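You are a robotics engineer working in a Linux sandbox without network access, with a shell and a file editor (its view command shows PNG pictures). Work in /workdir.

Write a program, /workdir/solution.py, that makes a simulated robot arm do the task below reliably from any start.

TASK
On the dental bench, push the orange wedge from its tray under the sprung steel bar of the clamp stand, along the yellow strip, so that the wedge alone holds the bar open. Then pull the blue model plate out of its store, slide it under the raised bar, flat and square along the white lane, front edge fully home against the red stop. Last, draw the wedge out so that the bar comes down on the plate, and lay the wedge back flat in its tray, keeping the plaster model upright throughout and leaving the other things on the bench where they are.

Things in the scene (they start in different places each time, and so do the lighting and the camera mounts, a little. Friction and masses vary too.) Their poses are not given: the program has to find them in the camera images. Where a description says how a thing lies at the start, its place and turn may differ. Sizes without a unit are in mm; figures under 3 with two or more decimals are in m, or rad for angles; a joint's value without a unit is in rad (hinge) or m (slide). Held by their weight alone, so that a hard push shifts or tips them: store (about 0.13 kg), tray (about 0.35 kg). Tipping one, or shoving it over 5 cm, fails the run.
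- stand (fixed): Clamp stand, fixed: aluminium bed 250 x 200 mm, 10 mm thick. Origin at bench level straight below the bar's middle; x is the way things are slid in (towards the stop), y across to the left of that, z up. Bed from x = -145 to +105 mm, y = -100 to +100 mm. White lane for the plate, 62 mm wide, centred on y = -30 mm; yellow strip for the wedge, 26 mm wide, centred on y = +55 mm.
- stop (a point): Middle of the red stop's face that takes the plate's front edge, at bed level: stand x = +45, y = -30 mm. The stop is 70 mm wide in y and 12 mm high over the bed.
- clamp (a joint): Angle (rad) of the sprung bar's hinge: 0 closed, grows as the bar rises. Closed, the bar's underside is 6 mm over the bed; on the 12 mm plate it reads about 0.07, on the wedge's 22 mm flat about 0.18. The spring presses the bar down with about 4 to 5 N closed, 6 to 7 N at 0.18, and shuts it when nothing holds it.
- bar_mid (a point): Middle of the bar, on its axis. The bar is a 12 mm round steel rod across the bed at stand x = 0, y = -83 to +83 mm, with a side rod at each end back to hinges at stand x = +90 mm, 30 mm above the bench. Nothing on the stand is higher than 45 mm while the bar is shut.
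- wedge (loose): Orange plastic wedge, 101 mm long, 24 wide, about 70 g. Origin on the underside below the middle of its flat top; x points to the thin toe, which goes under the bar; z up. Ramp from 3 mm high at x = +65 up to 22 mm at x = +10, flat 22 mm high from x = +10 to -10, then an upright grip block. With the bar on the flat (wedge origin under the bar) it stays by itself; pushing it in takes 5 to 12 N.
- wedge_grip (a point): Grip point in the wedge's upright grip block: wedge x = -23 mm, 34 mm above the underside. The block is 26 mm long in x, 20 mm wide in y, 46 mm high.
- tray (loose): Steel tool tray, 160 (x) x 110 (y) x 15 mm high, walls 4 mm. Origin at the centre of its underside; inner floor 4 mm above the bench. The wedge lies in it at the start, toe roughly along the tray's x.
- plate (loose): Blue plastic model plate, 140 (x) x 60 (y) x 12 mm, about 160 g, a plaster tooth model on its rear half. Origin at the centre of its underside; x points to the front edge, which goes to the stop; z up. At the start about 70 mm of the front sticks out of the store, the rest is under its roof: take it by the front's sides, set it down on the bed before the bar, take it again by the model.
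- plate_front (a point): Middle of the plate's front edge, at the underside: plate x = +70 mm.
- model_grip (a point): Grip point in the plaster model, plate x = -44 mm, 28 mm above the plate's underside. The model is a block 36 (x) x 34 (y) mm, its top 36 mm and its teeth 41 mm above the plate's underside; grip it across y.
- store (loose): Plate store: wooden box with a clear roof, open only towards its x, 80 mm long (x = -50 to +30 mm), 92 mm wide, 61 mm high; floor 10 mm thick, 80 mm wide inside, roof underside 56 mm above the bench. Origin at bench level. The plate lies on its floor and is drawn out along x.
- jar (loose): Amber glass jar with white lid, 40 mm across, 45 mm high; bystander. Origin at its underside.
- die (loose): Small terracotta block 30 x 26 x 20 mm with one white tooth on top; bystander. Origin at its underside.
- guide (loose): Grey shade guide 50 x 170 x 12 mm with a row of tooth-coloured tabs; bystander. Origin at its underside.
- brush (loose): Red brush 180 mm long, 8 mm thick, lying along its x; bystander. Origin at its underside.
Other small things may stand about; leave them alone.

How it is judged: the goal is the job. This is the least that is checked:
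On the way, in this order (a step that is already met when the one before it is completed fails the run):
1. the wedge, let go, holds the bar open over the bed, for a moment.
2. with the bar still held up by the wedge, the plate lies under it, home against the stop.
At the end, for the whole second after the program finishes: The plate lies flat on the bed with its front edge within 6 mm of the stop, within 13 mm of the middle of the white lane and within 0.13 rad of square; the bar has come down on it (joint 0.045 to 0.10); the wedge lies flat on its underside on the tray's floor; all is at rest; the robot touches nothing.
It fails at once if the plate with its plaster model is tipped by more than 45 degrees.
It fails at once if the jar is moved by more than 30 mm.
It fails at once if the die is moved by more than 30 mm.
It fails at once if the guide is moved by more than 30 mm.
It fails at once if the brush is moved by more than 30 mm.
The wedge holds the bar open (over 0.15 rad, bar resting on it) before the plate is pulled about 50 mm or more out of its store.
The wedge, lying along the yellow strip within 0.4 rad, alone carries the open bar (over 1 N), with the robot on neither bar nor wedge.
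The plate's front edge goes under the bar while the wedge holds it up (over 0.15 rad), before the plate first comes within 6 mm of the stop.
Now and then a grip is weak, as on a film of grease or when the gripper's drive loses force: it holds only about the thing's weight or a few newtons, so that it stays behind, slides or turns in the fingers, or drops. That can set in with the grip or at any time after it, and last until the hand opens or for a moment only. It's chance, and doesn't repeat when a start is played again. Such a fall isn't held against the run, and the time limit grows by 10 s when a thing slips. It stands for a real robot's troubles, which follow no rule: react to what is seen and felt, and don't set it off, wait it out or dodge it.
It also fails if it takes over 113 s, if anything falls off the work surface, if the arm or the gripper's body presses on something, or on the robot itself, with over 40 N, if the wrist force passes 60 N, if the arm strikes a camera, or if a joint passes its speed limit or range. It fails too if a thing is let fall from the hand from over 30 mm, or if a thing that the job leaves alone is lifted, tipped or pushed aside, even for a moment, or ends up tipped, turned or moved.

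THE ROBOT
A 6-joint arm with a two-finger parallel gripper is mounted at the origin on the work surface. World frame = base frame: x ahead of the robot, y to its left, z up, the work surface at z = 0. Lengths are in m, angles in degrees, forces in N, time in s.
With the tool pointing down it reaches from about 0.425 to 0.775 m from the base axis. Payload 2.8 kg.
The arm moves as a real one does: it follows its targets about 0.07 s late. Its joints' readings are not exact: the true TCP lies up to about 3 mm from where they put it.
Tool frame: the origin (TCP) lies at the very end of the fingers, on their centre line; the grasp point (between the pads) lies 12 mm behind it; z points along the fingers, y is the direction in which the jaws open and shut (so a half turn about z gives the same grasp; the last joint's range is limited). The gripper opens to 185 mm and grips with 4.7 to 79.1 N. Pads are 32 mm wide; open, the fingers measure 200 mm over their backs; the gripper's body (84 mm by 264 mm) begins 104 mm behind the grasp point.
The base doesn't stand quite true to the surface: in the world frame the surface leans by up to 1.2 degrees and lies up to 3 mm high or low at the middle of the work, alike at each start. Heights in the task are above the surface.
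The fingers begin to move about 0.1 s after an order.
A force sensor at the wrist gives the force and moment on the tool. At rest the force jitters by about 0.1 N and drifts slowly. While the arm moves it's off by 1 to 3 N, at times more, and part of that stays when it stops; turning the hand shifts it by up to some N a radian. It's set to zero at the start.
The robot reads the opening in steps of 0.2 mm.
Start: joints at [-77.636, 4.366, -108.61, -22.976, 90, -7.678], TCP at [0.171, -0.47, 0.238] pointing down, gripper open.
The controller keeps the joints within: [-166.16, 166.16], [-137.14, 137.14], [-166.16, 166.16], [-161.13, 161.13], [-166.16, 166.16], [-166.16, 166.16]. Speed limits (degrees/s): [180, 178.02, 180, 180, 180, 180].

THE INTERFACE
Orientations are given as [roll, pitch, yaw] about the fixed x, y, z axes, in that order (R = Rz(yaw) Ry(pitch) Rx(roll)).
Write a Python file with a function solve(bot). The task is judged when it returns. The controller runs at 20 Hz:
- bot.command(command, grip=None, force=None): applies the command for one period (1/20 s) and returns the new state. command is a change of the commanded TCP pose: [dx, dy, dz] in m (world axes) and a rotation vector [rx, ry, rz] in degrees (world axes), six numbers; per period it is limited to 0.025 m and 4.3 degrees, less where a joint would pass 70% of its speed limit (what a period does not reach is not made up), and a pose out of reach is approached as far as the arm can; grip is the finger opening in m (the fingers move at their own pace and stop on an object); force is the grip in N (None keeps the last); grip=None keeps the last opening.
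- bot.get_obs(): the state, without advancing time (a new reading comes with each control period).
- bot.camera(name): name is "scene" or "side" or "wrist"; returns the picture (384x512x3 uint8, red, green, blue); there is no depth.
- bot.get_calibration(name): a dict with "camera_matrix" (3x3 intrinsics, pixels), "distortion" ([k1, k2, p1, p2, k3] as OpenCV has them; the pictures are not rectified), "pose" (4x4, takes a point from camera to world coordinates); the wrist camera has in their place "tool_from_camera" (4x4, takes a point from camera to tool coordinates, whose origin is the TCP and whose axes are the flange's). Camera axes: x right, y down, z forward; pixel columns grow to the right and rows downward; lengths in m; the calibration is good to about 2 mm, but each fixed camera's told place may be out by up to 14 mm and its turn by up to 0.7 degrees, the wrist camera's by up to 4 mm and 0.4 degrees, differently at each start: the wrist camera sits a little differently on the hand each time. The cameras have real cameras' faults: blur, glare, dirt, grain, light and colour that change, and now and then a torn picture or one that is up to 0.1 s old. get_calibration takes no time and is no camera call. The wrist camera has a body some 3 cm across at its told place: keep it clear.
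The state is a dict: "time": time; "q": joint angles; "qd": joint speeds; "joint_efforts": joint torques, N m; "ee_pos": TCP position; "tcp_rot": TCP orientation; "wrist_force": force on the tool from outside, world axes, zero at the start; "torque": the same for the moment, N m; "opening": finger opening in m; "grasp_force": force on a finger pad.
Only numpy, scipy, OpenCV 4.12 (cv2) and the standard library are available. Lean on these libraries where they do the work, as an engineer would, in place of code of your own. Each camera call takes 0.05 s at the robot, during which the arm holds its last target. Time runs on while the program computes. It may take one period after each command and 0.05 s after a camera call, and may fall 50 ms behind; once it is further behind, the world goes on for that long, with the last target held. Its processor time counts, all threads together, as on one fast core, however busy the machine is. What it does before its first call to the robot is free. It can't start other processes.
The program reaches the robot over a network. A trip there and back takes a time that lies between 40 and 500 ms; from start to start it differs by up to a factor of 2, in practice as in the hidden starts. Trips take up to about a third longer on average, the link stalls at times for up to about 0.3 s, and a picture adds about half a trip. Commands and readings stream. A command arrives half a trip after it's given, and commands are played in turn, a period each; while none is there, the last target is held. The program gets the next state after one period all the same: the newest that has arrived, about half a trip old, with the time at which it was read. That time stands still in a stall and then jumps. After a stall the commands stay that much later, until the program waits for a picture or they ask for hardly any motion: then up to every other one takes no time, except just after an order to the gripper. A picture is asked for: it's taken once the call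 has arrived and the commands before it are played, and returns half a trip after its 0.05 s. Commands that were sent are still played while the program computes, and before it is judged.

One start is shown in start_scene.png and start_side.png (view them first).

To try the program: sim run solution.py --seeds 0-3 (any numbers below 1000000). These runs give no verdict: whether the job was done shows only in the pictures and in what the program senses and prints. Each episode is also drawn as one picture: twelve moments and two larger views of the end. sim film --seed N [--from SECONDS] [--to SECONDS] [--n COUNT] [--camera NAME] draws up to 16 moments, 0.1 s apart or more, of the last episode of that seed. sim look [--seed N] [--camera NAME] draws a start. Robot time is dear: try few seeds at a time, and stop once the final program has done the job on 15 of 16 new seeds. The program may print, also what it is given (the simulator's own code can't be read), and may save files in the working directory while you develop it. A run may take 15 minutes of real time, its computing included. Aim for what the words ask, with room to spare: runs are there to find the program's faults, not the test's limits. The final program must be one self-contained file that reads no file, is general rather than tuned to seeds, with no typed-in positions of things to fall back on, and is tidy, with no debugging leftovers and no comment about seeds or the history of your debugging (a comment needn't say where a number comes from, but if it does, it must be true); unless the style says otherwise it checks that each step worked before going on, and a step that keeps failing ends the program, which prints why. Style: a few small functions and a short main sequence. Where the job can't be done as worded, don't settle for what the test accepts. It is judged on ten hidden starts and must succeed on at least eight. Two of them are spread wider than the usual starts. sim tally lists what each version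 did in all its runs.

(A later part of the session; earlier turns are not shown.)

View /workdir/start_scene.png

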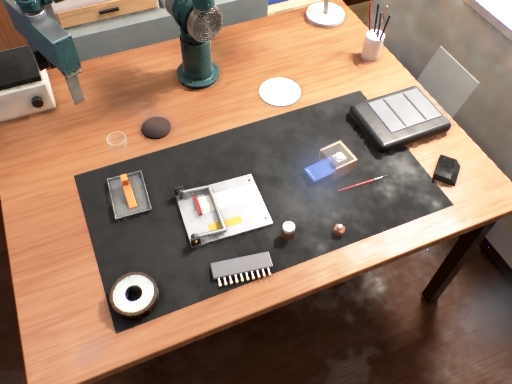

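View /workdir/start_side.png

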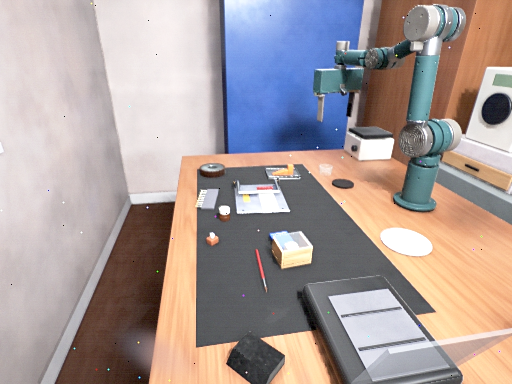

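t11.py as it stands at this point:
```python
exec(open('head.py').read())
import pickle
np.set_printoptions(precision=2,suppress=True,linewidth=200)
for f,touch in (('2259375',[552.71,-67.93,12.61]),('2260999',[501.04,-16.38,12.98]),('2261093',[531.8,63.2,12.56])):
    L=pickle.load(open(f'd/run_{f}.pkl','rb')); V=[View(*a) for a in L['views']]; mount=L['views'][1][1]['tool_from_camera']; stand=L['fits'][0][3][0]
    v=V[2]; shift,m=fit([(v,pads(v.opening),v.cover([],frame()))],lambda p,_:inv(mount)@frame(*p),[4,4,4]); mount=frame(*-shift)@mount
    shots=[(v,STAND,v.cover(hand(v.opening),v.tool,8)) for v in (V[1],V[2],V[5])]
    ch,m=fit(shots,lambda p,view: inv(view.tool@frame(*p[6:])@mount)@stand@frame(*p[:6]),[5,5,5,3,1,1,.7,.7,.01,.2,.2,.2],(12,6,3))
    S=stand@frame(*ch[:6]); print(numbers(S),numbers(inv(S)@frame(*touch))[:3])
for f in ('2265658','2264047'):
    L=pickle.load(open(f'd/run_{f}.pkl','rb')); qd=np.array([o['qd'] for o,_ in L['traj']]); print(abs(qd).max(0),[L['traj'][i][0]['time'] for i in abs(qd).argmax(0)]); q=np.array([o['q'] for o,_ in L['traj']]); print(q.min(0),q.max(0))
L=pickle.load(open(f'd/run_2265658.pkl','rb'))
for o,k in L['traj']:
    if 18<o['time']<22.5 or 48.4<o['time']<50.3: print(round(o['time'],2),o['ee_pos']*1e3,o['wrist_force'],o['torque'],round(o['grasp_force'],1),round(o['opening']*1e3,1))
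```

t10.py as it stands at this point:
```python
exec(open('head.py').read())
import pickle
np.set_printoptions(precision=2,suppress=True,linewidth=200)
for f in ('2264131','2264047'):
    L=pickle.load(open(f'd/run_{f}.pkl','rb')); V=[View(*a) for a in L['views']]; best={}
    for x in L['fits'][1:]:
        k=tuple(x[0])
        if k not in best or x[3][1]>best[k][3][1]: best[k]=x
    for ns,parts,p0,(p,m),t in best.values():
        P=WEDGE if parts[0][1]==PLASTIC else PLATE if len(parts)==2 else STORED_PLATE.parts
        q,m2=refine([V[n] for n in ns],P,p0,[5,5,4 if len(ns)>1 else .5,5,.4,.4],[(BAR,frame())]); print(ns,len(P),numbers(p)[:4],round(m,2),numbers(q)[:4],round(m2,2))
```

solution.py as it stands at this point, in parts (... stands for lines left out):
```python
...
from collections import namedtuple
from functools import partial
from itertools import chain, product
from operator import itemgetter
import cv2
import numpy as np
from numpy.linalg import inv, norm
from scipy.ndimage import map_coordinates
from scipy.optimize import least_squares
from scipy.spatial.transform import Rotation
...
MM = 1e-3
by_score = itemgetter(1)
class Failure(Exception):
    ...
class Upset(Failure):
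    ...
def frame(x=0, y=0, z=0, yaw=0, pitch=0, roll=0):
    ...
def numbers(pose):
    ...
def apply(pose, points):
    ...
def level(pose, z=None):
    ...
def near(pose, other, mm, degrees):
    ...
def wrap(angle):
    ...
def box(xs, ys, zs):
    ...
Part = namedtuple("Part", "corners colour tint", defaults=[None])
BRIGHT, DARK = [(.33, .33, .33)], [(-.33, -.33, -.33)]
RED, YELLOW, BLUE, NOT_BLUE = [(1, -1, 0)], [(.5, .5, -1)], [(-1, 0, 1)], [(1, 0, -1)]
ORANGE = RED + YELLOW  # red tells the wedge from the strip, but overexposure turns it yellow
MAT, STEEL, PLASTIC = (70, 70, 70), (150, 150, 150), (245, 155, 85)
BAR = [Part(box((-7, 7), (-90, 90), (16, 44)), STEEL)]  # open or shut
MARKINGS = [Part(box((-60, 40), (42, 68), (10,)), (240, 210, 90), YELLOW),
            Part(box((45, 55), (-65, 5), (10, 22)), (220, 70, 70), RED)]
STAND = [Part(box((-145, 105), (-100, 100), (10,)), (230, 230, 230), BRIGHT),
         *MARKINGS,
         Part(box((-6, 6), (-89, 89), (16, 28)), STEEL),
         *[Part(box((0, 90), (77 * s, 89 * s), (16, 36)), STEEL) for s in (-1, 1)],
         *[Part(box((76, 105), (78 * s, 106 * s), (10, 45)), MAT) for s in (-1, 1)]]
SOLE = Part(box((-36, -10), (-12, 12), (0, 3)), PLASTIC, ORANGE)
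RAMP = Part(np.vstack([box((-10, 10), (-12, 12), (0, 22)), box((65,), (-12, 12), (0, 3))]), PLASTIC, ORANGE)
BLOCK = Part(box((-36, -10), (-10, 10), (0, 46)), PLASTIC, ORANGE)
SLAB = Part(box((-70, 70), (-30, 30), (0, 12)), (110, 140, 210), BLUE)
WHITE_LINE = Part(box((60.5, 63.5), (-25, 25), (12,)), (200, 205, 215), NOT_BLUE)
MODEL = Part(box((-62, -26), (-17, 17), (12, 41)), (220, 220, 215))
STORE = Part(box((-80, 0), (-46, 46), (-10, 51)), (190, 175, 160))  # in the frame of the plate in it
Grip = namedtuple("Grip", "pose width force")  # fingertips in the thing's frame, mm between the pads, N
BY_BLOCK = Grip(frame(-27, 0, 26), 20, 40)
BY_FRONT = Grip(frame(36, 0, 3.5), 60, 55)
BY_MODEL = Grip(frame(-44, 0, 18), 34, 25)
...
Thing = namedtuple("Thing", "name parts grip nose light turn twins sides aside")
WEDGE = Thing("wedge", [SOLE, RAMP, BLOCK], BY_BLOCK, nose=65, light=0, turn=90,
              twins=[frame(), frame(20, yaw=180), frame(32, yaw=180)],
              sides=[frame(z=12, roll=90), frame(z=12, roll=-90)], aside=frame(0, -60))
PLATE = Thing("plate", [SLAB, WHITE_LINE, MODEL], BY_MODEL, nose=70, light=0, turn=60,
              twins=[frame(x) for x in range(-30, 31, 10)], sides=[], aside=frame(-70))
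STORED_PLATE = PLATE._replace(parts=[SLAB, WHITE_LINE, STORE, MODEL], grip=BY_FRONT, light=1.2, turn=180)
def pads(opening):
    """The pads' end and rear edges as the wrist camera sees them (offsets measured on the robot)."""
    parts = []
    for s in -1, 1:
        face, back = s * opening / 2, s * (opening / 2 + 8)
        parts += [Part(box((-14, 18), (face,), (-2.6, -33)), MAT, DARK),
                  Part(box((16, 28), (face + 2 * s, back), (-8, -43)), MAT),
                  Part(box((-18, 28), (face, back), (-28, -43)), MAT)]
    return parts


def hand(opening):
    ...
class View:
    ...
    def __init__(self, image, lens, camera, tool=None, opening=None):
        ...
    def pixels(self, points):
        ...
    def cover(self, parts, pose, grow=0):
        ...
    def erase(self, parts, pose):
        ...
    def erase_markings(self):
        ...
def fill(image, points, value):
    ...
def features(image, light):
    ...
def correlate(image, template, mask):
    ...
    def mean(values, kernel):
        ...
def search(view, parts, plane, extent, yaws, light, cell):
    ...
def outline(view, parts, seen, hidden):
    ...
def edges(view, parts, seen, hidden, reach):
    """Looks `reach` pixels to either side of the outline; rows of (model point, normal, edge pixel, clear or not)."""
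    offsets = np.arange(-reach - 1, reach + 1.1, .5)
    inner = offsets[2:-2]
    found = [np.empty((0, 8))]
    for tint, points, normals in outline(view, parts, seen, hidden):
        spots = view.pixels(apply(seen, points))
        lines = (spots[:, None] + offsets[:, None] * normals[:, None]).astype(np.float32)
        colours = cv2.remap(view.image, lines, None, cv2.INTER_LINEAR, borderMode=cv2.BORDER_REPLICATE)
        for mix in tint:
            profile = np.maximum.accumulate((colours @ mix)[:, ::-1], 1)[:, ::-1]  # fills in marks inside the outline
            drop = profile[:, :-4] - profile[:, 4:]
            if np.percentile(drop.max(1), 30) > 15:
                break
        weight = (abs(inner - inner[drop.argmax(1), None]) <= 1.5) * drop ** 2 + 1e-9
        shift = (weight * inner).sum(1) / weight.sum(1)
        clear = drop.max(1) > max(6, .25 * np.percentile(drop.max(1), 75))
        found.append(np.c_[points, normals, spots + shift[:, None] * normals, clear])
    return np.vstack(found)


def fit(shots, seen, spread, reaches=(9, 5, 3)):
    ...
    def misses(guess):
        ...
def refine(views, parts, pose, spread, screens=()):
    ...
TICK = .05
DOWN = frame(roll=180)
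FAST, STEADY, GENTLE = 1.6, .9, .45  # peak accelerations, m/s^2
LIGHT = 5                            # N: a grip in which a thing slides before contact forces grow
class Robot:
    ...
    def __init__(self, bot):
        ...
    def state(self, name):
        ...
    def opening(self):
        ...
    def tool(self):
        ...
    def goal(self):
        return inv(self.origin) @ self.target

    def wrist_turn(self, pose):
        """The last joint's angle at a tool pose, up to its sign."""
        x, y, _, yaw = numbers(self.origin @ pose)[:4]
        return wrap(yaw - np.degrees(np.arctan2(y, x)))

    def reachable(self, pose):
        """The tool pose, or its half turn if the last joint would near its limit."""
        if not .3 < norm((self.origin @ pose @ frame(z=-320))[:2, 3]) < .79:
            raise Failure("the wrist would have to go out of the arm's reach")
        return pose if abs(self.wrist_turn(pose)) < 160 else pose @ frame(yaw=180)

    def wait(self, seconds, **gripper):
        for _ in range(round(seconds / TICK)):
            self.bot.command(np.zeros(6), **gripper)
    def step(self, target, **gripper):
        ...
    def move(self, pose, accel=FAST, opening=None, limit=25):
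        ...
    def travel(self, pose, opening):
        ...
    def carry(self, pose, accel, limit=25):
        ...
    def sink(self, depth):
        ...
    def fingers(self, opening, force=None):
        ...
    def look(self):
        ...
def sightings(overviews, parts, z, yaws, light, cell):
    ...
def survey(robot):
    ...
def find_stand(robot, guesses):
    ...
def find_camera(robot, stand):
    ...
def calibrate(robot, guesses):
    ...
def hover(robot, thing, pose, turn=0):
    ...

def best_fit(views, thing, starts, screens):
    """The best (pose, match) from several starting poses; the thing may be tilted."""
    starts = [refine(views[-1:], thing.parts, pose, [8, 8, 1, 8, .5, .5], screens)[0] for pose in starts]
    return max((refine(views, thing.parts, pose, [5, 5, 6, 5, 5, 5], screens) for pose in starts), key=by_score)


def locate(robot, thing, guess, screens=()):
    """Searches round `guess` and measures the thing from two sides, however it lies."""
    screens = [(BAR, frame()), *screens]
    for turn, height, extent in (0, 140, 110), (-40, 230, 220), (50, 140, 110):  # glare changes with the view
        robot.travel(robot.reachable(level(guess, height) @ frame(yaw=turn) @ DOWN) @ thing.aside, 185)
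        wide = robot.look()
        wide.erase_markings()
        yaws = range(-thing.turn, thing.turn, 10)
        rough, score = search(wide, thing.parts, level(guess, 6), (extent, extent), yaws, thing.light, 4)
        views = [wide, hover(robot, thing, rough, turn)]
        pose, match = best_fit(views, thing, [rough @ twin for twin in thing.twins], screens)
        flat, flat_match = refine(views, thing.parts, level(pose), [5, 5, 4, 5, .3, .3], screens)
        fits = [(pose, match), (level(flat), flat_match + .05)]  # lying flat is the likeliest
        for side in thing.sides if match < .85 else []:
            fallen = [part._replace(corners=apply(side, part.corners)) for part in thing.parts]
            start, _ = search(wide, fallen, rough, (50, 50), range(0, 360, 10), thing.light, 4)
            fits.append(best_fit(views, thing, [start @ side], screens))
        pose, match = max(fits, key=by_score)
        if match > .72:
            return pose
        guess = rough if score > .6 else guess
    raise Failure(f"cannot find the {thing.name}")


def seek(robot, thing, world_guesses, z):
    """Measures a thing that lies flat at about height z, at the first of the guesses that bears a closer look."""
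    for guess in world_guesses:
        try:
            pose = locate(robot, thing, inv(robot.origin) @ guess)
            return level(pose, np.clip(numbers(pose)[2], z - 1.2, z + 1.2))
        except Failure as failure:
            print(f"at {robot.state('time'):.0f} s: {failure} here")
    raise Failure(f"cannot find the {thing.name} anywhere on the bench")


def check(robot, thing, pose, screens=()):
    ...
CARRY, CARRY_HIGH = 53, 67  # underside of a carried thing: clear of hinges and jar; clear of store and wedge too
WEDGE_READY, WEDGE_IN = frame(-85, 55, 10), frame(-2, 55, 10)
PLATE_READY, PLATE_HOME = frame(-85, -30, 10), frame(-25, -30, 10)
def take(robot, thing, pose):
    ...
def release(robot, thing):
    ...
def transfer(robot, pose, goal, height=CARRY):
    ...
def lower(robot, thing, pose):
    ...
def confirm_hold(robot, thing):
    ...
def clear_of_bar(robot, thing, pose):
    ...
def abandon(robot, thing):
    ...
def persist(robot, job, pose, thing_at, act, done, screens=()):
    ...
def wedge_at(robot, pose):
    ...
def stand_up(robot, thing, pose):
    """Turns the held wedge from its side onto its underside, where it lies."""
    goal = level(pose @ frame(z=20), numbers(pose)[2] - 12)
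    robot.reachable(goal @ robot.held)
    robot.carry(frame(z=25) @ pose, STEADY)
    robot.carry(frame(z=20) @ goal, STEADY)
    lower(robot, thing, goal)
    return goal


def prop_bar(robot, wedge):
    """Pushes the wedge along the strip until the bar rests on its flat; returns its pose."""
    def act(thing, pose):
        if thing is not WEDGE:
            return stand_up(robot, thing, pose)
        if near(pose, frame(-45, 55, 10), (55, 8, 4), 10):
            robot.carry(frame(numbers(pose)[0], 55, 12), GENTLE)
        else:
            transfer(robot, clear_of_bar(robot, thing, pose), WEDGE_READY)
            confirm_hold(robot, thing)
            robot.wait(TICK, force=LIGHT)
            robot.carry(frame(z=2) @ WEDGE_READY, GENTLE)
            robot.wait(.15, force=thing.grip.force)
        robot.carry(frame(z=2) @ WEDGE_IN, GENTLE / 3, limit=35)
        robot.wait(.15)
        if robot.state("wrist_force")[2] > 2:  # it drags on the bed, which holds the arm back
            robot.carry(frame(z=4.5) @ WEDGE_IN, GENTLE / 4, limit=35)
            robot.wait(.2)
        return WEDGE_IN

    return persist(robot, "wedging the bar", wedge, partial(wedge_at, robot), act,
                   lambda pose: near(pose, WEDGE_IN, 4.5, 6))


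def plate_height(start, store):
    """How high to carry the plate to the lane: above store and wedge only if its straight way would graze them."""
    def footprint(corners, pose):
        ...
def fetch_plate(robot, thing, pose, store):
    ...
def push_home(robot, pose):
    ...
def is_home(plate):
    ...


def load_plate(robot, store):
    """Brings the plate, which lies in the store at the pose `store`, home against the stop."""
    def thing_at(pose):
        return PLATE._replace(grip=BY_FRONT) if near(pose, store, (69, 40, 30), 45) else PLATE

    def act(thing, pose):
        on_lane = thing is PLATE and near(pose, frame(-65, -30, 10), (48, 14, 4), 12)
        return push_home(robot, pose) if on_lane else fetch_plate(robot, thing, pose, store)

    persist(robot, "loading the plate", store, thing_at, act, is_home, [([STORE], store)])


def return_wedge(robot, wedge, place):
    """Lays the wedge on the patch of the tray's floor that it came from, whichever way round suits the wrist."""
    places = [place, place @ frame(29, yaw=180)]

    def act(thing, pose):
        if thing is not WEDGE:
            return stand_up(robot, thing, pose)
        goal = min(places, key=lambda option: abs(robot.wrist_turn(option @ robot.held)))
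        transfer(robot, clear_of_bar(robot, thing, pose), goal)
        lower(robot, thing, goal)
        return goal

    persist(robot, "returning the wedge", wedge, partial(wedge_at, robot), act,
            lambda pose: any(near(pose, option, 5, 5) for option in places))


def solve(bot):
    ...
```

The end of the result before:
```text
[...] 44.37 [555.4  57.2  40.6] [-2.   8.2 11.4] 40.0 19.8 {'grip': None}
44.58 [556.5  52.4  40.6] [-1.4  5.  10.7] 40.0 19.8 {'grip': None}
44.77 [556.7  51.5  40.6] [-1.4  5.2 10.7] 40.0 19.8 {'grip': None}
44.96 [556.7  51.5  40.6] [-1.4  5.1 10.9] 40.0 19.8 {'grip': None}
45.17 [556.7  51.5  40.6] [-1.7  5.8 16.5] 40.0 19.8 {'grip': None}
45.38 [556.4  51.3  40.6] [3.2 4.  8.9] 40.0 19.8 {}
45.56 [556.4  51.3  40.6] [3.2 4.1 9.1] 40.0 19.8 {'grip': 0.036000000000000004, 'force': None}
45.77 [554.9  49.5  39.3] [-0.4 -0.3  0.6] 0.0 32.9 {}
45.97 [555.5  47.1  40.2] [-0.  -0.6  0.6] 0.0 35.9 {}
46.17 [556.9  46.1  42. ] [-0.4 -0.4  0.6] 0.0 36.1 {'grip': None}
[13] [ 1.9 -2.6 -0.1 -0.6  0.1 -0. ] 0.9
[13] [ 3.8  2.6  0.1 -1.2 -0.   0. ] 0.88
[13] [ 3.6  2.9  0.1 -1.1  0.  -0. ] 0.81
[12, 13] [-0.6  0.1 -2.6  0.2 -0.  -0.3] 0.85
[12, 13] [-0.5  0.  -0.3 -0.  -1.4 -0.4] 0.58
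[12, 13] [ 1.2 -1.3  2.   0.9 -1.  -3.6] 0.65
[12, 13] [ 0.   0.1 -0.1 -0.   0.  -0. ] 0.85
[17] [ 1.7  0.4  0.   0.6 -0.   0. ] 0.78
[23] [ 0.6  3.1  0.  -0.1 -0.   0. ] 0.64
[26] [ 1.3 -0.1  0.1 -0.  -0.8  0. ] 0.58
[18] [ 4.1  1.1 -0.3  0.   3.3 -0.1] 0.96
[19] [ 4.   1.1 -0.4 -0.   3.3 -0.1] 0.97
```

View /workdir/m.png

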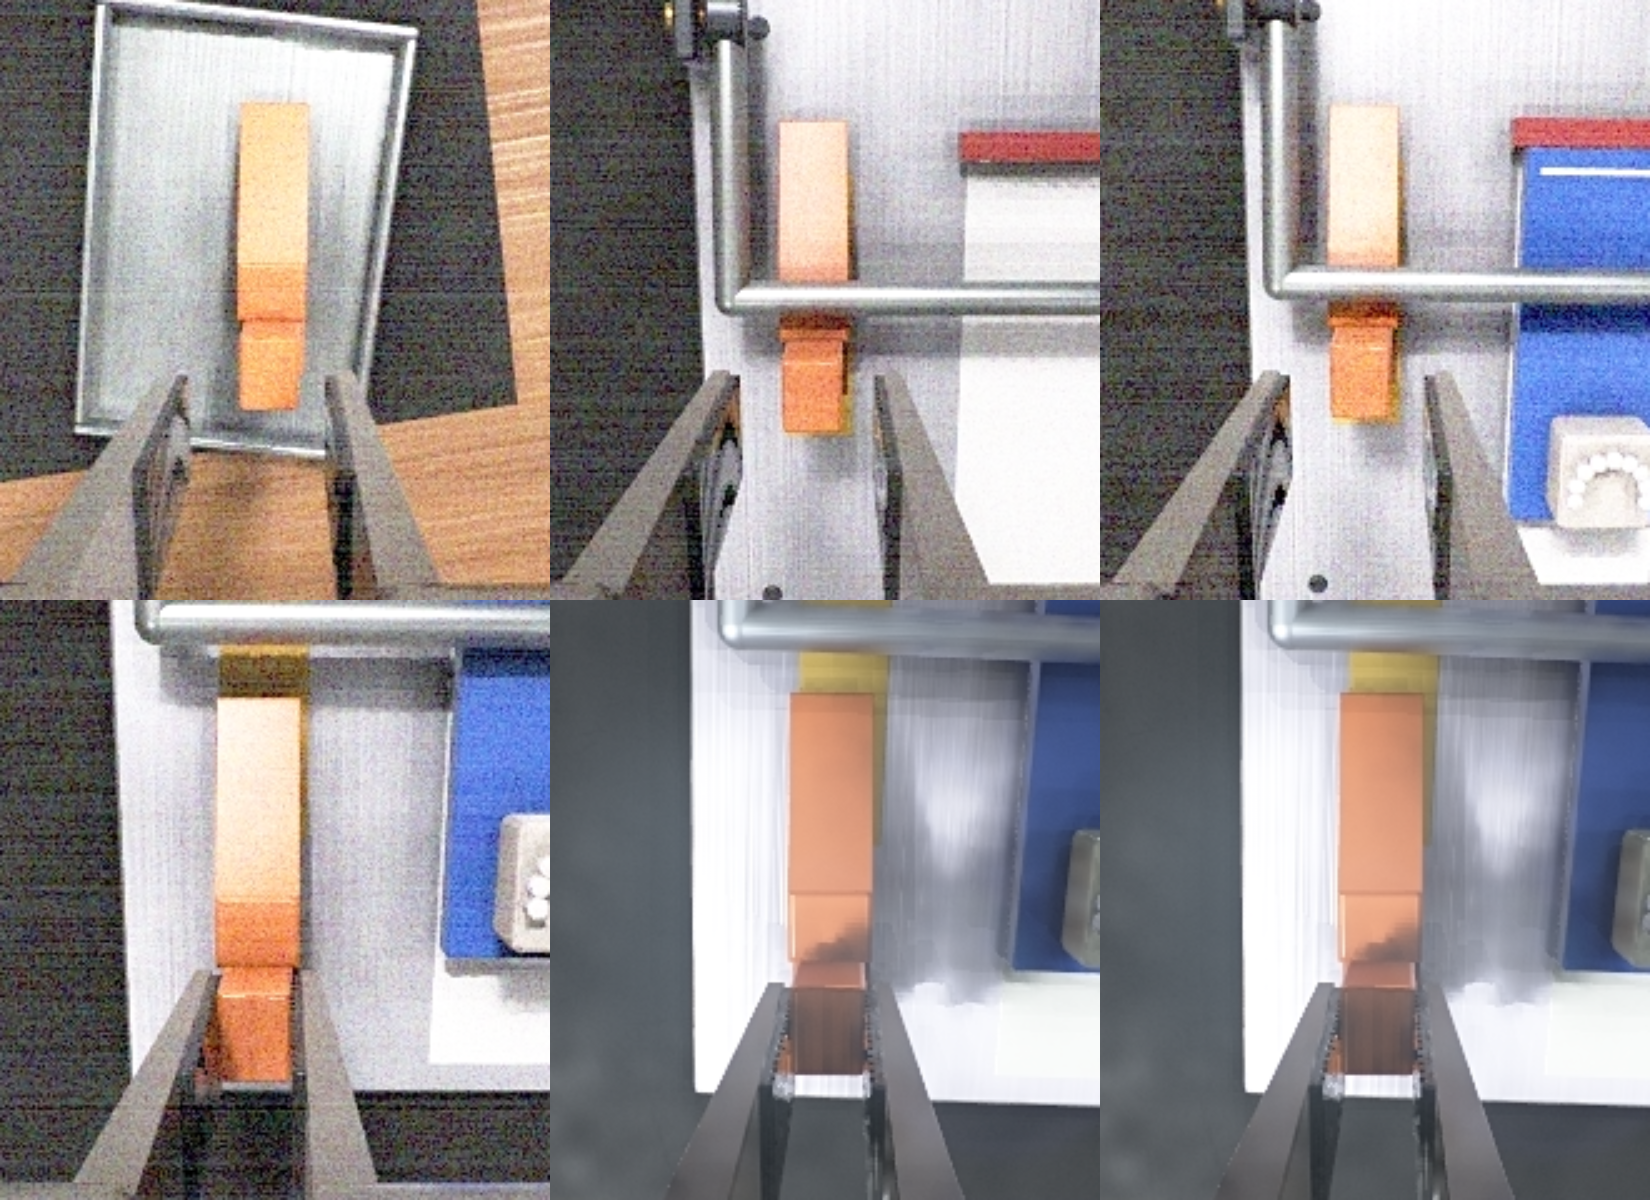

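```bash
cd /workdir; python3 - <<'E'
s=open('solution.py').read()
s=s.replace("(-2.6, -33)","(-3.8, -33)")
a=s.index("    def act(thing, pose):\n        if thing is not WEDGE:"); b=s.index('    return persist(robot, "wedging')
s=s[:a]+'''    def act(thing, pose):
        if thing is not WEDGE:
            return stand_up(robot, thing, pose)
        lift = 2.5
        if not near(pose, frame(-45, 55, 10), (55, 8, 4), 10):
            transfer(robot, clear_of_bar(robot, thing, pose), WEDGE_READY)
            confirm_hold(robot, thing)
            pose, unloaded = WEDGE_READY, robot.state("wrist_force")[2]
            robot.wait(TICK, force=LIGHT)
            robot.carry(frame(z=lift) @ pose, GENTLE)
            robot.wait(.4, force=thing.grip.force)
            if robot.state("wrist_force")[2] > unloaded + 2:  # dragging on the bed would hold the arm back
                lift += 3.5
        robot.carry(frame(numbers(pose)[0], 55, 10 + lift), GENTLE)
        robot.carry(frame(z=lift) @ WEDGE_IN, GENTLE / 3, limit=35)
        robot.wait(.15)
        return WEDGE_IN

'''+s[b:]
open('solution.py','w').write(s)
E
sed -i "s/open('head.py')/open('solution.py')/" t11.py; python3 t11.py | head -3
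cat > t15.py <<'E'
import pickle,glob,sys,numpy as np
from multiprocessing import Pool
src=open('solution.py').read()
OLD="        colours = cv2.remap(view.image, lines, None, cv2.INTER_LINEAR, borderMode=cv2.BORDER_REPLICATE)\n"
NEW='''        along = (normals[:, None, ::-1] * (1, -1)).astype(np.float32)
        colours = np.mean([cv2.remap(view.image, lines + k * along, None, cv2.INTER_LINEAR, borderMode=cv2.BORDER_REPLICATE) for k in (-3, -1.5, 0, 1.5, 3)], 0)
'''
VAR=[src,src.replace(OLD,NEW),src.replace(OLD,NEW).replace("30) > 15","30) > 22"),src.replace(OLD,NEW).replace("30) > 15","30) > 10")]
def job(f):
    L=pickle.load(open(f,'rb')); best={}
    for x in L['fits'][1:]:
        k=x[0][-1]
        if k not in best or (len(x[0]),x[3][1])>(len(best[k][0]),best[k][3][1]): best[k]=x
    rows=[]
    for s in VAR:
        g={}; exec(s,g); r=[]
        for ns,parts,p0,(p,m),t in best.values():
            if parts[0][1]!=g['PLASTIC'] or m<.45 or ('31922' in f and ns[-1]<12): continue
            V=[g['View'](*L['views'][n]) for n in ns]
            a=g['refine'](V,g['WEDGE'].parts,p@g['frame'](2,1.5,0,1),[5,5,2,5,.5,.5],[(g['BAR'],np.eye(4))])[1]
            b=max(g['refine'](V,g['WEDGE'].parts,p@g['frame'](x,yaw=180),[5,5,6,5,5,5],[(g['BAR'],np.eye(4))])[1] for x in (20,29)) if len(ns)==2 else np.nan
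            r.append((a,b))
        rows.append(r)
    return f,np.array(rows)
fs=[f for f in glob.glob('d/run_*.pkl') if (len(f)>18 or f[6:10] in('2264','2265','2267')) and '18128' not in f]
with Pool(4) as P: R=P.map(job,fs)
np.set_printoptions(precision=2,suppress=True,linewidth=200)
for f,r in R: print(f,'min',r[:,:,0].min(1),'margin',np.nanmin(r[:,:,0]-r[:,:,1],1))
A=np.concatenate([r for f,r in R],1); print(A[:,:,0].mean(1),(A[:,:,0]<.75).sum(1),A.shape)
E
python3 t15.py
```

```text
[ 538.04 -133.67    2.7  -102.2    -0.2    -0.55] [-67.33   0.36  10.15]
[ 484.04  -84.21    3.23 -104.06    0.12   -0.58] [-69.94  -0.09   9.61]
[545.17  -4.91   2.31 -77.31  -0.02  -0.7 ] [-69.38   1.79  10.29]
d/run_69377962350.pkl min [0.89 0.83 0.82 0.84] margin [0.2  0.2  0.16 0.16]
d/run_52206892744.pkl min [0.64 0.6  0.6  0.6 ] margin [0.13 0.14 0.15 0.21]
d/run_2264131.pkl min [0.88 0.88 0.78 0.88] margin [0.19 0.19 0.19 0.18]
d/run_4232820743.pkl min [0.88 0.87 0.87 0.87] margin [0.21 0.2  0.2  0.2 ]
d/run_28695468921.pkl min [0.88 0.88 0.88 0.9 ] margin [0.15 0.17 0.19 0.14]
d/run_2267494.pkl min [0.86 0.9  0.83 0.9 ] margin [0.2  0.17 0.17 0.17]
d/run_2265625.pkl min [0.94 0.94 0.84 0.94] margin [0.21 0.21 0.22 0.21]
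d/run_2265405.pkl min [0.91 0.91 0.91 0.91] margin [0.19 0.23 0.21 0.23]
d/run_2265658.pkl min [0.87 0.9  0.87 0.9 ] margin [0.16 0.2  0.2  0.2 ]
d/run_2267471.pkl min [0.91 0.92 0.92 0.92] margin [0.17 0.16 0.16 0.25]
d/run_2267753.pkl min [0.84 0.83 0.77 0.85] margin [0.1  0.14 0.19 0.18]
d/run_47792170522.pkl min [0.91 0.93 0.69 0.93] margin [0.24 0.2  0.18 0.2 ]
d/run_2267510.pkl min [0.92 0.92 0.75 0.91] margin [0.29 0.28 0.28 0.28]
d/run_2265402.pkl min [0.94 0.92 0.92 0.92] margin [0.3  0.28 0.28 0.28]
d/run_31922161255.pkl min [0.61 0.63 0.63 0.62] margin [0.07 0.12 0.08 0.09]
d/run_50169464222.pkl min [0.9  0.89 0.89 0.9 ] margin [0.17 0.2  0.2  0.2 ]
d/run_2264047.pkl min [0.88 0.89 0.89 0.88] margin [0.17 0.19 0.19 0.17]
[0.93 0.94 0.92 0.94] [6 6 8 7] (4, 115, 2)
Exception ignored on flushing sys.stdout:
BrokenPipeError: [Errno 32] Broken pipe
```

```bash
cd /workdir; python3 -m pyflakes solution.py 2>/dev/null; sim run solution.py --seeds 200-207 | tee f1.txt
```

```text
seed 200: ran (37.46 s, 5.63 s of it while the program computed)
  peaks (forces smoothed over 0.04 s; joint_speed as a share of its limit): {'wrist_N': 4.59, 'joint_speed': 0.47}
  printed:
    at 18 s: the wrist would have to go out of the arm's reach here
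    at 19 s: the wrist would have to go out of the arm's reach here
    at 36 s: cannot find the wedge here
    stopped: cannot find the wedge anywhere on the bench
seed 201: ran (62.82 s, 3.47 s of it while the program computed)
  peaks (forces smoothed over 0.04 s; joint_speed as a share of its limit): {'wrist_N': 9.36, 'joint_speed': 0.52}
  printed:
    done: the plate is clamped and the wedge is back in its tray
seed 202: ran (63.93 s, 3.12 s of it while the program computed)
  peaks (forces smoothed over 0.04 s; joint_speed as a share of its limit): {'wrist_N': 10.26, 'joint_speed': 0.52}
  printed:
    done: the plate is clamped and the wedge is back in its tray
seed 203: ran (64.63 s, 3.18 s of it while the program computed)
  peaks (forces smoothed over 0.04 s; joint_speed as a share of its limit): {'wrist_N': 9.41, 'joint_speed': 0.53}
  printed:
    done: the plate is clamped and the wedge is back in its tray
seed 204: ran (65.28 s, 3.02 s of it while the program computed)
  peaks (forces smoothed over 0.04 s; joint_speed as a share of its limit): {'wrist_N': 9.87, 'joint_speed': 0.54}
  printed:
    done: the plate is clamped and the wedge is back in its tray
seed 205: ran (67.99 s, 2.98 s of it while the program computed)
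  peaks (forces smoothed over 0.04 s; joint_speed as a share of its limit): {'wrist_N': 12.47, 'joint_speed': 0.54}
  printed:
    done: the plate is clamped and the wedge is back in its tray
seed 206: ran (62.83 s, 2.9 s of it while the program computed)
  peaks (forces smoothed over 0.04 s; joint_speed as a share of its limit): {'wrist_N': 10.01, 'joint_speed': 0.54}
  printed:
    done: the plate is clamped and the wedge is back in its tray
seed 207: ran (74.3 s, 4.17 s of it while the program computed)
  peaks (forces smoothed over 0.04 s; joint_speed as a share of its limit): {'wrist_N': 10.89, 'joint_speed': 0.54}
  printed:
    wedging the bar, at 22 s: it has shifted in the fingers
    done: the plate is clamped and the wedge is back in its tray
seed 200 drawn, picture: /workdir/pics/film_45_200.png
seed 201 drawn, picture: /workdir/pics/film_45_201.png
seed 202 drawn, picture: /workdir/pics/film_45_202.png
seed 203 drawn, picture: /workdir/pics/film_45_203.png
seed 204 drawn, picture: /workdir/pics/film_45_204.png
seed 205 drawn, picture: /workdir/pics/film_45_205.png
seed 206 drawn, picture: /workdir/pics/film_45_206.png
seed 207 drawn, picture: /workdir/pics/film_45_207.png
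8 run
```

```bash
cd /workdir; (cat solution.py; cat <<'E'
def solve(bot):
    robot = Robot(bot); survey(robot)
E
cat devwrap.py) > dev.py; sim run dev.py --seeds 200 | tee out3.txt; cat > t16.py <<'E'
exec(open('solution.py').read())
import pickle,sys
L=pickle.load(open(sys.argv[1],'rb')); V=[View(*x) for x in L['views'][:3]]
for v in V[1:]: v.erase(hand(v.opening),v.tool)
O=[(V[0],frame(540),(240,540))]+[(v,frame(yaw=b)@frame(560),(180,280)) for v,b in zip(V[1:],(-35,15))]
for parts,z,yaws,light,cell in [(STAND,0,range(0,360,12),.5,8),(STORED_PLATE.parts,10,range(0,360,20),1.2,6),(WEDGE.parts,4,range(-90,90,15),0,5)]:
    r=[search(v,parts,m@frame(z=z),e,yaws,light,cell) for v,m,e in O]; print([(numbers(p)[[0,1,3]].round().tolist(),round(s,2)) for p,s in r]); p=max(r,key=by_score)[0]
    for v,_,_ in O: v.erase(parts,p)
cv2.imwrite('m.png',np.vstack([np.hstack([x[0][:,:,::-1] for x in L['views'][:3]]),np.hstack([v.image[:,:,::-1].astype(np.uint8) for v in V])]))
E
python3 t16.py $(grep -o 'd/run.*pkl' out3.txt)
```

View /workdir/m.png

View /workdir/pics/film_45_200.png

```text
seed 200: ran (7.67 s, 1.45 s of it while the program computed)
  peaks (forces smoothed over 0.04 s; joint_speed as a share of its limit): {'wrist_N': 3.45, 'joint_speed': 0.26}
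  printed:
    LOG d/run_55016635046.pkl
seed 200 drawn, picture: /workdir/pics/film_46_200.png
1 run
[([652.0, 16.0, -96.0], 0.49), ([213.0, -491.0, 61.0], 0.37), ([642.0, 15.0, -93.0], 0.49)]
[([648.0, 228.0, -100.0], 0.64), ([556.0, -382.0, -15.0], 0.42), ([654.0, 231.0, -105.0], 0.61)]
[([520.0, -375.0, 0.0], 0.64), ([528.0, -370.0, -5.0], 0.75), ([295.0, 369.0, 90.0], 0.48)]
```

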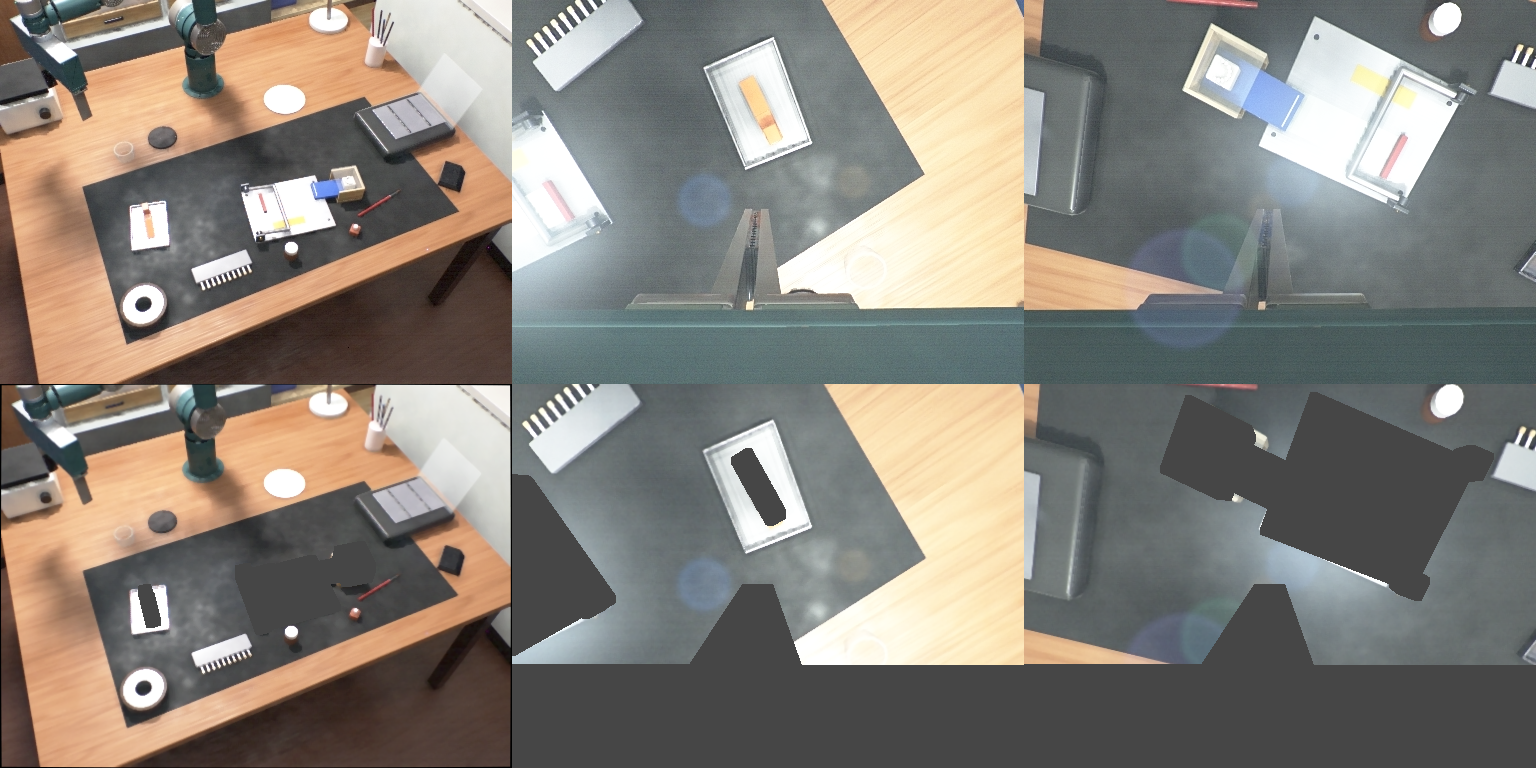

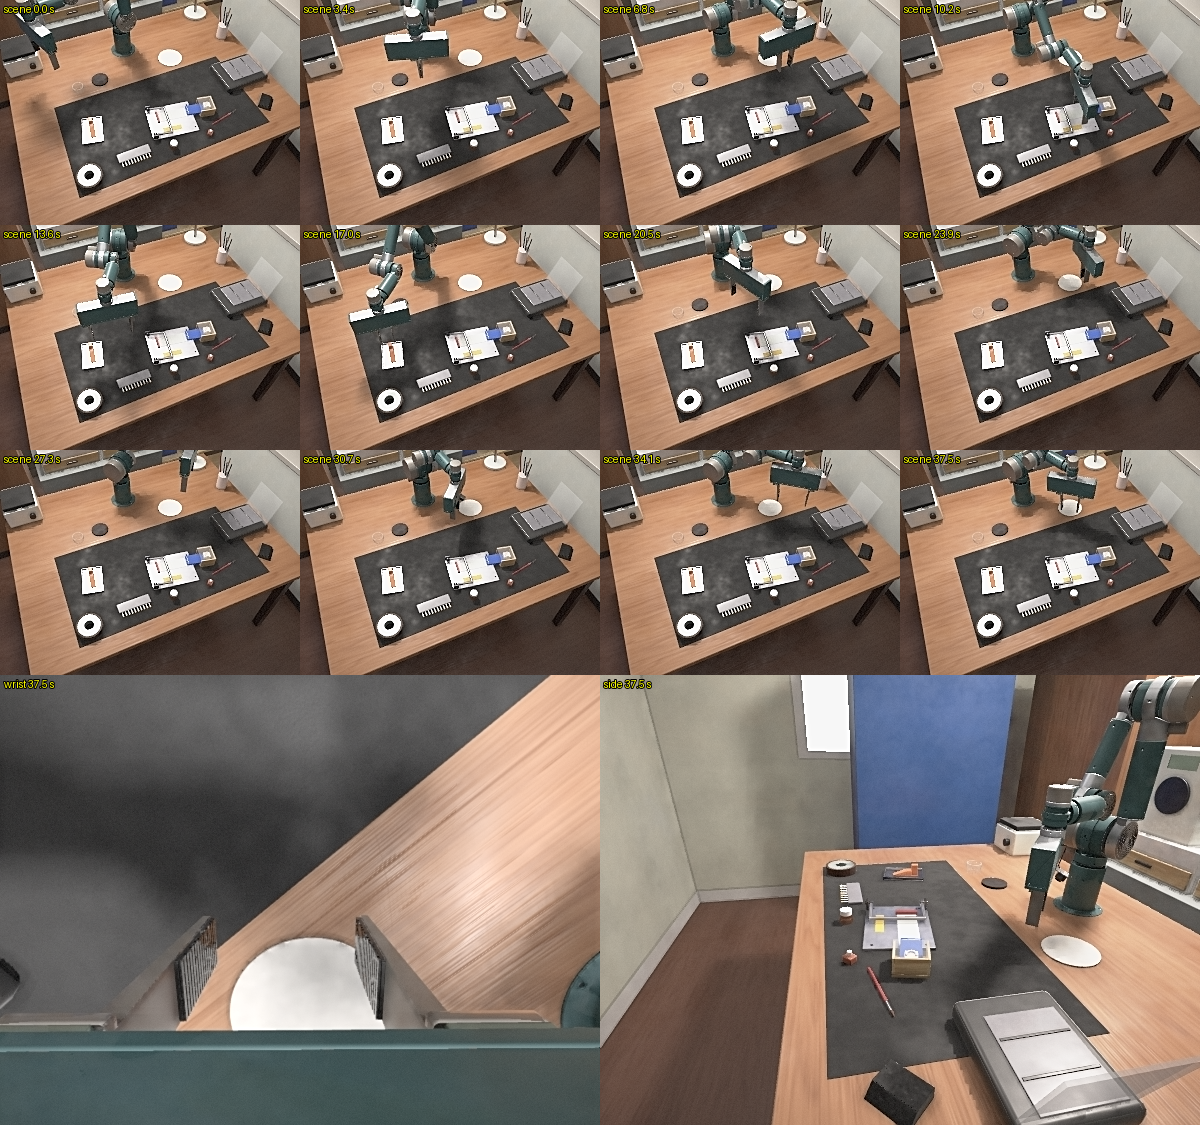

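```bash
cd /workdir; (cat solution.py; cat <<'E'
def solve(bot):
    robot = Robot(bot); s, p, w = survey(robot); calibrate(robot, s); g = next(w); print(numbers(inv(robot.origin) @ g)); seek(robot, WEDGE, [g], 4)
E
cat devwrap.py) > dev.py; sim run dev.py --seeds 200 | tee out3.txt; cat > t17.py <<'E'
exec(open('solution.py').read())
import pickle,sys
np.set_printoptions(precision=1,suppress=True)
L=pickle.load(open(sys.argv[1],'rb'))
for x in L['fits']: print(x[0],numbers(x[2]),numbers(x[3][0]),round(x[3][1],2))
cv2.imwrite('m.png',np.hstack([x[0][:,:,::-1] for x in L['views'][6:9]]))
E
python3 t17.py $(grep -o 'd/run.*pkl' out3.txt)
```

View /workdir/m.png

```text
seed 200: ran (18.94 s, 3.07 s of it while the program computed)
  peaks (forces smoothed over 0.04 s; joint_speed as a share of its limit): {'wrist_N': 3.57, 'joint_speed': 0.45}
  printed:
    calibrate  13.2 [644.99  18.88   0.74 -99.16  -0.15  -0.84] 0.95 6
    [402.45 -53.25   1.43  94.16  -0.85   0.09]
    locate wedge 17.4 [401.43 -62.02   7.5   90.68   0.     0.  ] 0.4 8
    LOG d/run_81466709467.pkl
seed 200 drawn, picture: /workdir/pics/film_47_200.png
1 run
[3] [644.   16.8   0.  -99.    0.    0. ] [646.1  20.5  -1.3 -99.3  -0.1  -0.3] 0.95
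[7] [402.7 -57.2   6.   94.2   0.    0. ] [401.4 -62.3   5.9  90.8   0.    0. ] 0.68
[7] [401.3 -37.3   6.  -85.8   0.    0. ] [401.  -34.6   6.  -89.6  -0.   -0. ] 0.64
[7] [400.4 -25.3   6.  -85.8   0.    0. ] [401.  -34.5   6.  -89.6   0.   -0. ] 0.63
[6, 7] [401.4 -62.3   5.9  90.8   0.    0. ] [401.9 -62.    7.1  91.1  -0.3  -1.1] 0.65
[6, 7] [401.  -34.6   6.  -89.6  -0.   -0. ] [401.2 -32.6   8.2 -89.4  -3.2   0.2] 0.52
[6, 7] [401.  -34.5   6.  -89.6   0.   -0. ] [401.2 -32.6   8.2 -89.4  -3.2   0.2] 0.52
[6, 7] [401.9 -62.    7.1  91.1   0.    0. ] [401.4 -62.    7.5  90.7  -0.   -0. ] 0.69
[7] [ 417.2  -36.1   18.  -105.8    0.    90. ] [ 416.   -39.8   18.6 -105.8    0.4   90. ] 0.06
[6, 7] [ 416.   -39.8   18.6 -105.8    0.4   90. ] [ 412.2  -37.4   17.6 -105.7   -0.2   91.2] 0.22
[7] [389.  -34.2  18.  -75.8   0.  -90. ] [390.  -37.6  18.1 -75.9   0.3 -90. ] 0.12
[6, 7] [390.  -37.6  18.1 -75.9   0.3 -90. ] [389.9 -33.7  18.7 -89.1   1.2 -88.9] 0.4
```

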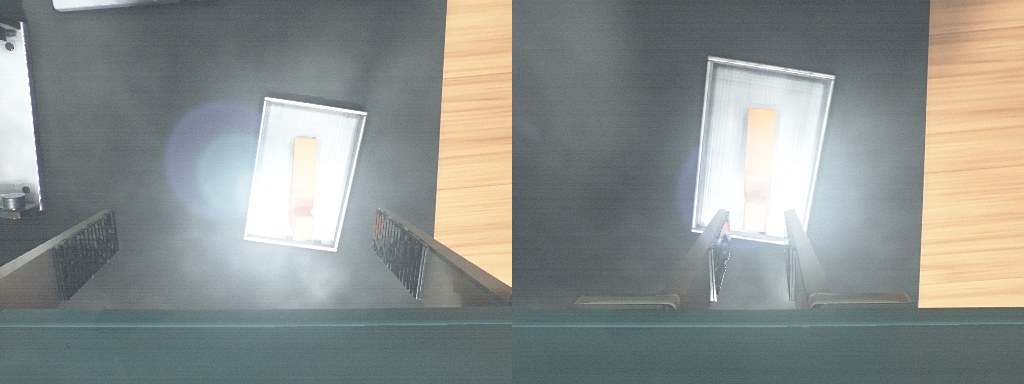

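```bash
cd /workdir; python3 - <<'E'
s=open('t15.py').read()
a=s.index("VAR="); b=s.index("def job")
s=s[:a]+'''C="max(6, .25 * np"
VAR=[src,src.replace(C,"max(4, .1 * np"),src.replace(C,"max(4, .1 * np").replace("30) > 15","50) > 15"),src.replace(C,"max(4, .1 * np").replace("30) > 15","30) > 10")]
'''+s[b:].replace("and '18128' not in f","and '18128' not in f and '55016' not in f")
open('t15.py','w').write(s)
E
python3 t15.py
```

```text
d/run_69377962350.pkl min [0.89 0.9  0.9  0.9 ] margin [0.2  0.21 0.17 0.18]
d/run_52206892744.pkl min [0.64 0.64 0.64 0.64] margin [0.13 0.12 0.12 0.15]
d/run_2264131.pkl min [0.88 0.89 0.89 0.89] margin [0.19 0.21 0.21 0.22]
d/run_4232820743.pkl min [0.88 0.88 0.88 0.88] margin [0.21 0.21 0.21 0.21]
d/run_28695468921.pkl min [0.88 0.89 0.89 0.89] margin [0.15 0.15 0.14 0.15]
d/run_2267494.pkl min [0.86 0.86 0.86 0.86] margin [0.2  0.19 0.19 0.19]
d/run_2265625.pkl min [0.94 0.94 0.94 0.94] margin [0.21 0.24 0.24 0.25]
d/run_2265405.pkl min [0.91 0.91 0.91 0.91] margin [0.19 0.2  0.2  0.2 ]
d/run_2265658.pkl min [0.87 0.88 0.88 0.88] margin [0.16 0.17 0.16 0.16]
d/run_81466709467.pkl min [0.68 0.86 0.86 0.86] margin [0.16 0.2  0.2  0.2 ]
d/run_2267471.pkl min [0.91 0.91 0.91 0.92] margin [0.17 0.16 0.18 0.21]
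d/run_2267753.pkl min [0.84 0.84 0.85 0.86] margin [0.1  0.08 0.11 0.17]
d/run_47792170522.pkl min [0.91 0.91 0.91 0.91] margin [0.24 0.23 0.23 0.23]
d/run_2267510.pkl min [0.92 0.94 0.94 0.94] margin [0.29 0.29 0.29 0.29]
d/run_2265402.pkl min [0.94 0.94 0.94 0.94] margin [0.3  0.29 0.29 0.29]
d/run_31922161255.pkl min [0.61 0.65 0.65 0.65] margin [0.07 0.13 0.13 0.12]
d/run_50169464222.pkl min [0.9 0.9 0.9 0.9] margin [0.17 0.18 0.18 0.18]
d/run_2264047.pkl min [0.88 0.89 0.89 0.88] margin [0.17 0.2  0.2  0.2 ]
[0.93 0.93 0.93 0.93] [7 6 5 6] (4, 116, 2)
```

```bash
cd /workdir; python3 - <<'E'
s=open('solution.py').read()
s=s.replace("max(6, .25 * np","max(4, .1 * np").replace("30) > 15","30) > 10")
s=s.replace('''    def reachable(self, pose):
        """The tool pose, or its half turn if the last joint would near its limit."""
        if not .3 < norm((self.origin @ pose @ frame(z=-320))[:2, 3]) < .79:
''','''    def reaches(self, pose):
        return .3 < norm((self.origin @ pose @ frame(z=-320))[:2, 3]) < .79

    def reachable(self, pose):
        """The tool pose, or its half turn if the last joint would near its limit."""
        if not self.reaches(pose):
''')
a=s.index("def locate("); b=s.index("def seek(")
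s=s[:a]+'''def measure(views, thing, rough, screens):
    """(pose, match) of a thing seen in two views: flat, tilted or fallen over, whichever fits best."""
    pose, match = best_fit(views, thing, [rough @ twin for twin in thing.twins], screens)
    flat, flat_match = refine(views, thing.parts, level(pose), [5, 5, 4, 5, .3, .3], screens)
    fits = [(pose, match), (level(flat), flat_match + .05)]  # lying flat is the likeliest
    for side in thing.sides if match < .85 else []:
        fallen = [part._replace(corners=apply(side, part.corners)) for part in thing.parts]
        start, _ = search(views[0], fallen, rough, (50, 50), range(0, 360, 10), thing.light, 4)
        fits.append(best_fit(views, thing, [start @ side], screens))
    return max(fits, key=by_score)


def locate(robot, thing, guess, screens=()):
    """Searches round `guess` and measures the thing; tries other angles, as glare changes with the view."""
    best, match, height, extent = None, 0, 140, 110
    for turn in 0, -40, 50:
        robot.travel(robot.reachable(level(guess, height) @ frame(yaw=turn) @ DOWN) @ thing.aside, 185)
        wide = robot.look()
        wide.erase_markings()
        yaws = range(-thing.turn, thing.turn, 10)
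        rough, score = search(wide, thing.parts, level(guess, 6), (extent, extent), yaws, thing.light, 4)
        if robot.reaches(rough @ thing.grip.pose):
            views = [wide, hover(robot, thing, rough, turn)]
            best, match = max((best, match), measure(views, thing, rough, [(BAR, frame()), *screens]), key=by_score)
        if match > .75:
            break
        if match > .62:
            guess, height, extent = level(best), 140, 40
        else:
            height, extent = (230, 220) if height == 140 else (140, 110)
    if match < .68:
        raise Failure(f"cannot find the {thing.name}")
    return best


'''+s[b:]
s=s.replace("rough, score = search(wide","rough, _ = search(wide")
s=s.replace('''s: {failure} here")''','''s, at the likeliest place: {failure}")''')
s=s.replace("    robot.reachable(goal @ robot.held)\n",'''    if not robot.reaches(goal @ robot.held):
        raise Failure("the wedge has fallen on its side where the arm cannot stand it up")
''')
open('solution.py','w').write(s)
E
awk 'length>120' solution.py; python3 - <<'E'
exec(open('solution.py').read())
import pickle
for f,pairs in (('18128589406',[(6,7),(8,9),(10,11)]),('31922161255',[(6,7),(8,9),(10,11),(12,13),(14,15),(24,25),(28,29)]),('81466709467',[(6,7)]),('2271089',[(6,7)]),('2269485',[(10,11),(12,13)])):
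    L=pickle.load(open(f'd/run_{f}.pkl','rb'))
    for a,b in pairs:
        rough=[x for x in L['fits'] if x[0]==[b]][0][2]; V=[View(*L['views'][n]) for n in (a,b)]; V[0].erase_markings()
        p,m=measure(V,WEDGE,rough,[(BAR,frame())]); print(f,a,numbers(p).round(1),round(m,2))
E
sim run solution.py --seeds 200,207
```

```text
18128589406 6 [-291.1 -155.2   -0.4  -12.8    0.     0. ] 0.53
18128589406 8 [-224.6 -169.5    3.   166.7   -1.5   -3.3] 0.52
18128589406 10 [-315.6 -149.1    2.4  -13.1    0.     0. ] 0.59
31922161255 6 [-293.8 -154.4   -0.6  -12.8    0.     0. ] 0.62
31922161255 8 [-235.8 -167.3    1.3  168.2    0.     0. ] 0.47
31922161255 10 [-281.8 -155.1    8.   166.9    0.     0. ] 0.6
31922161255 12 [ 404.5 -235.1    3.5   66.7    0.     0. ] 0.93
31922161255 14 [ 400.9 -237.     5.1   67.2    0.     0. ] 0.91
31922161255 24 [-6.5 55.8 10.9  0.5  0.   0. ] 0.8
31922161255 28 [-84.3  56.2  11.7   0.9   0.    0. ] 0.76
81466709467 6 [401.4 -62.    7.7  90.6   0.    0. ] 0.9
2271089 6 [-93.3 -16.   21.7  69.6   1.9  90.4] 0.93
2269485 10 [-109.5  -44.2   23.5   96.8    7.    92.3] 0.97
2269485 12 [239.4 -21.9  20.  -76.7  -2.9 -91.6] 0.98
seed 200: ran (65.52 s, 3.12 s of it while the program computed)
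  peaks (forces smoothed over 0.04 s; joint_speed as a share of its limit): {'wrist_N': 10.31, 'joint_speed': 0.54}
  printed:
    done: the plate is clamped and the wedge is back in its tray
seed 207: ran (66.83 s, 3.12 s of it while the program computed)
  peaks (forces smoothed over 0.04 s; joint_speed as a share of its limit): {'wrist_N': 10.58, 'joint_speed': 0.54}
  printed:
    done: the plate is clamped and the wedge is back in its tray
seed 200 drawn, picture: /workdir/pics/film_49_200.png
seed 207 drawn, picture: /workdir/pics/film_49_207.png
2 run
```

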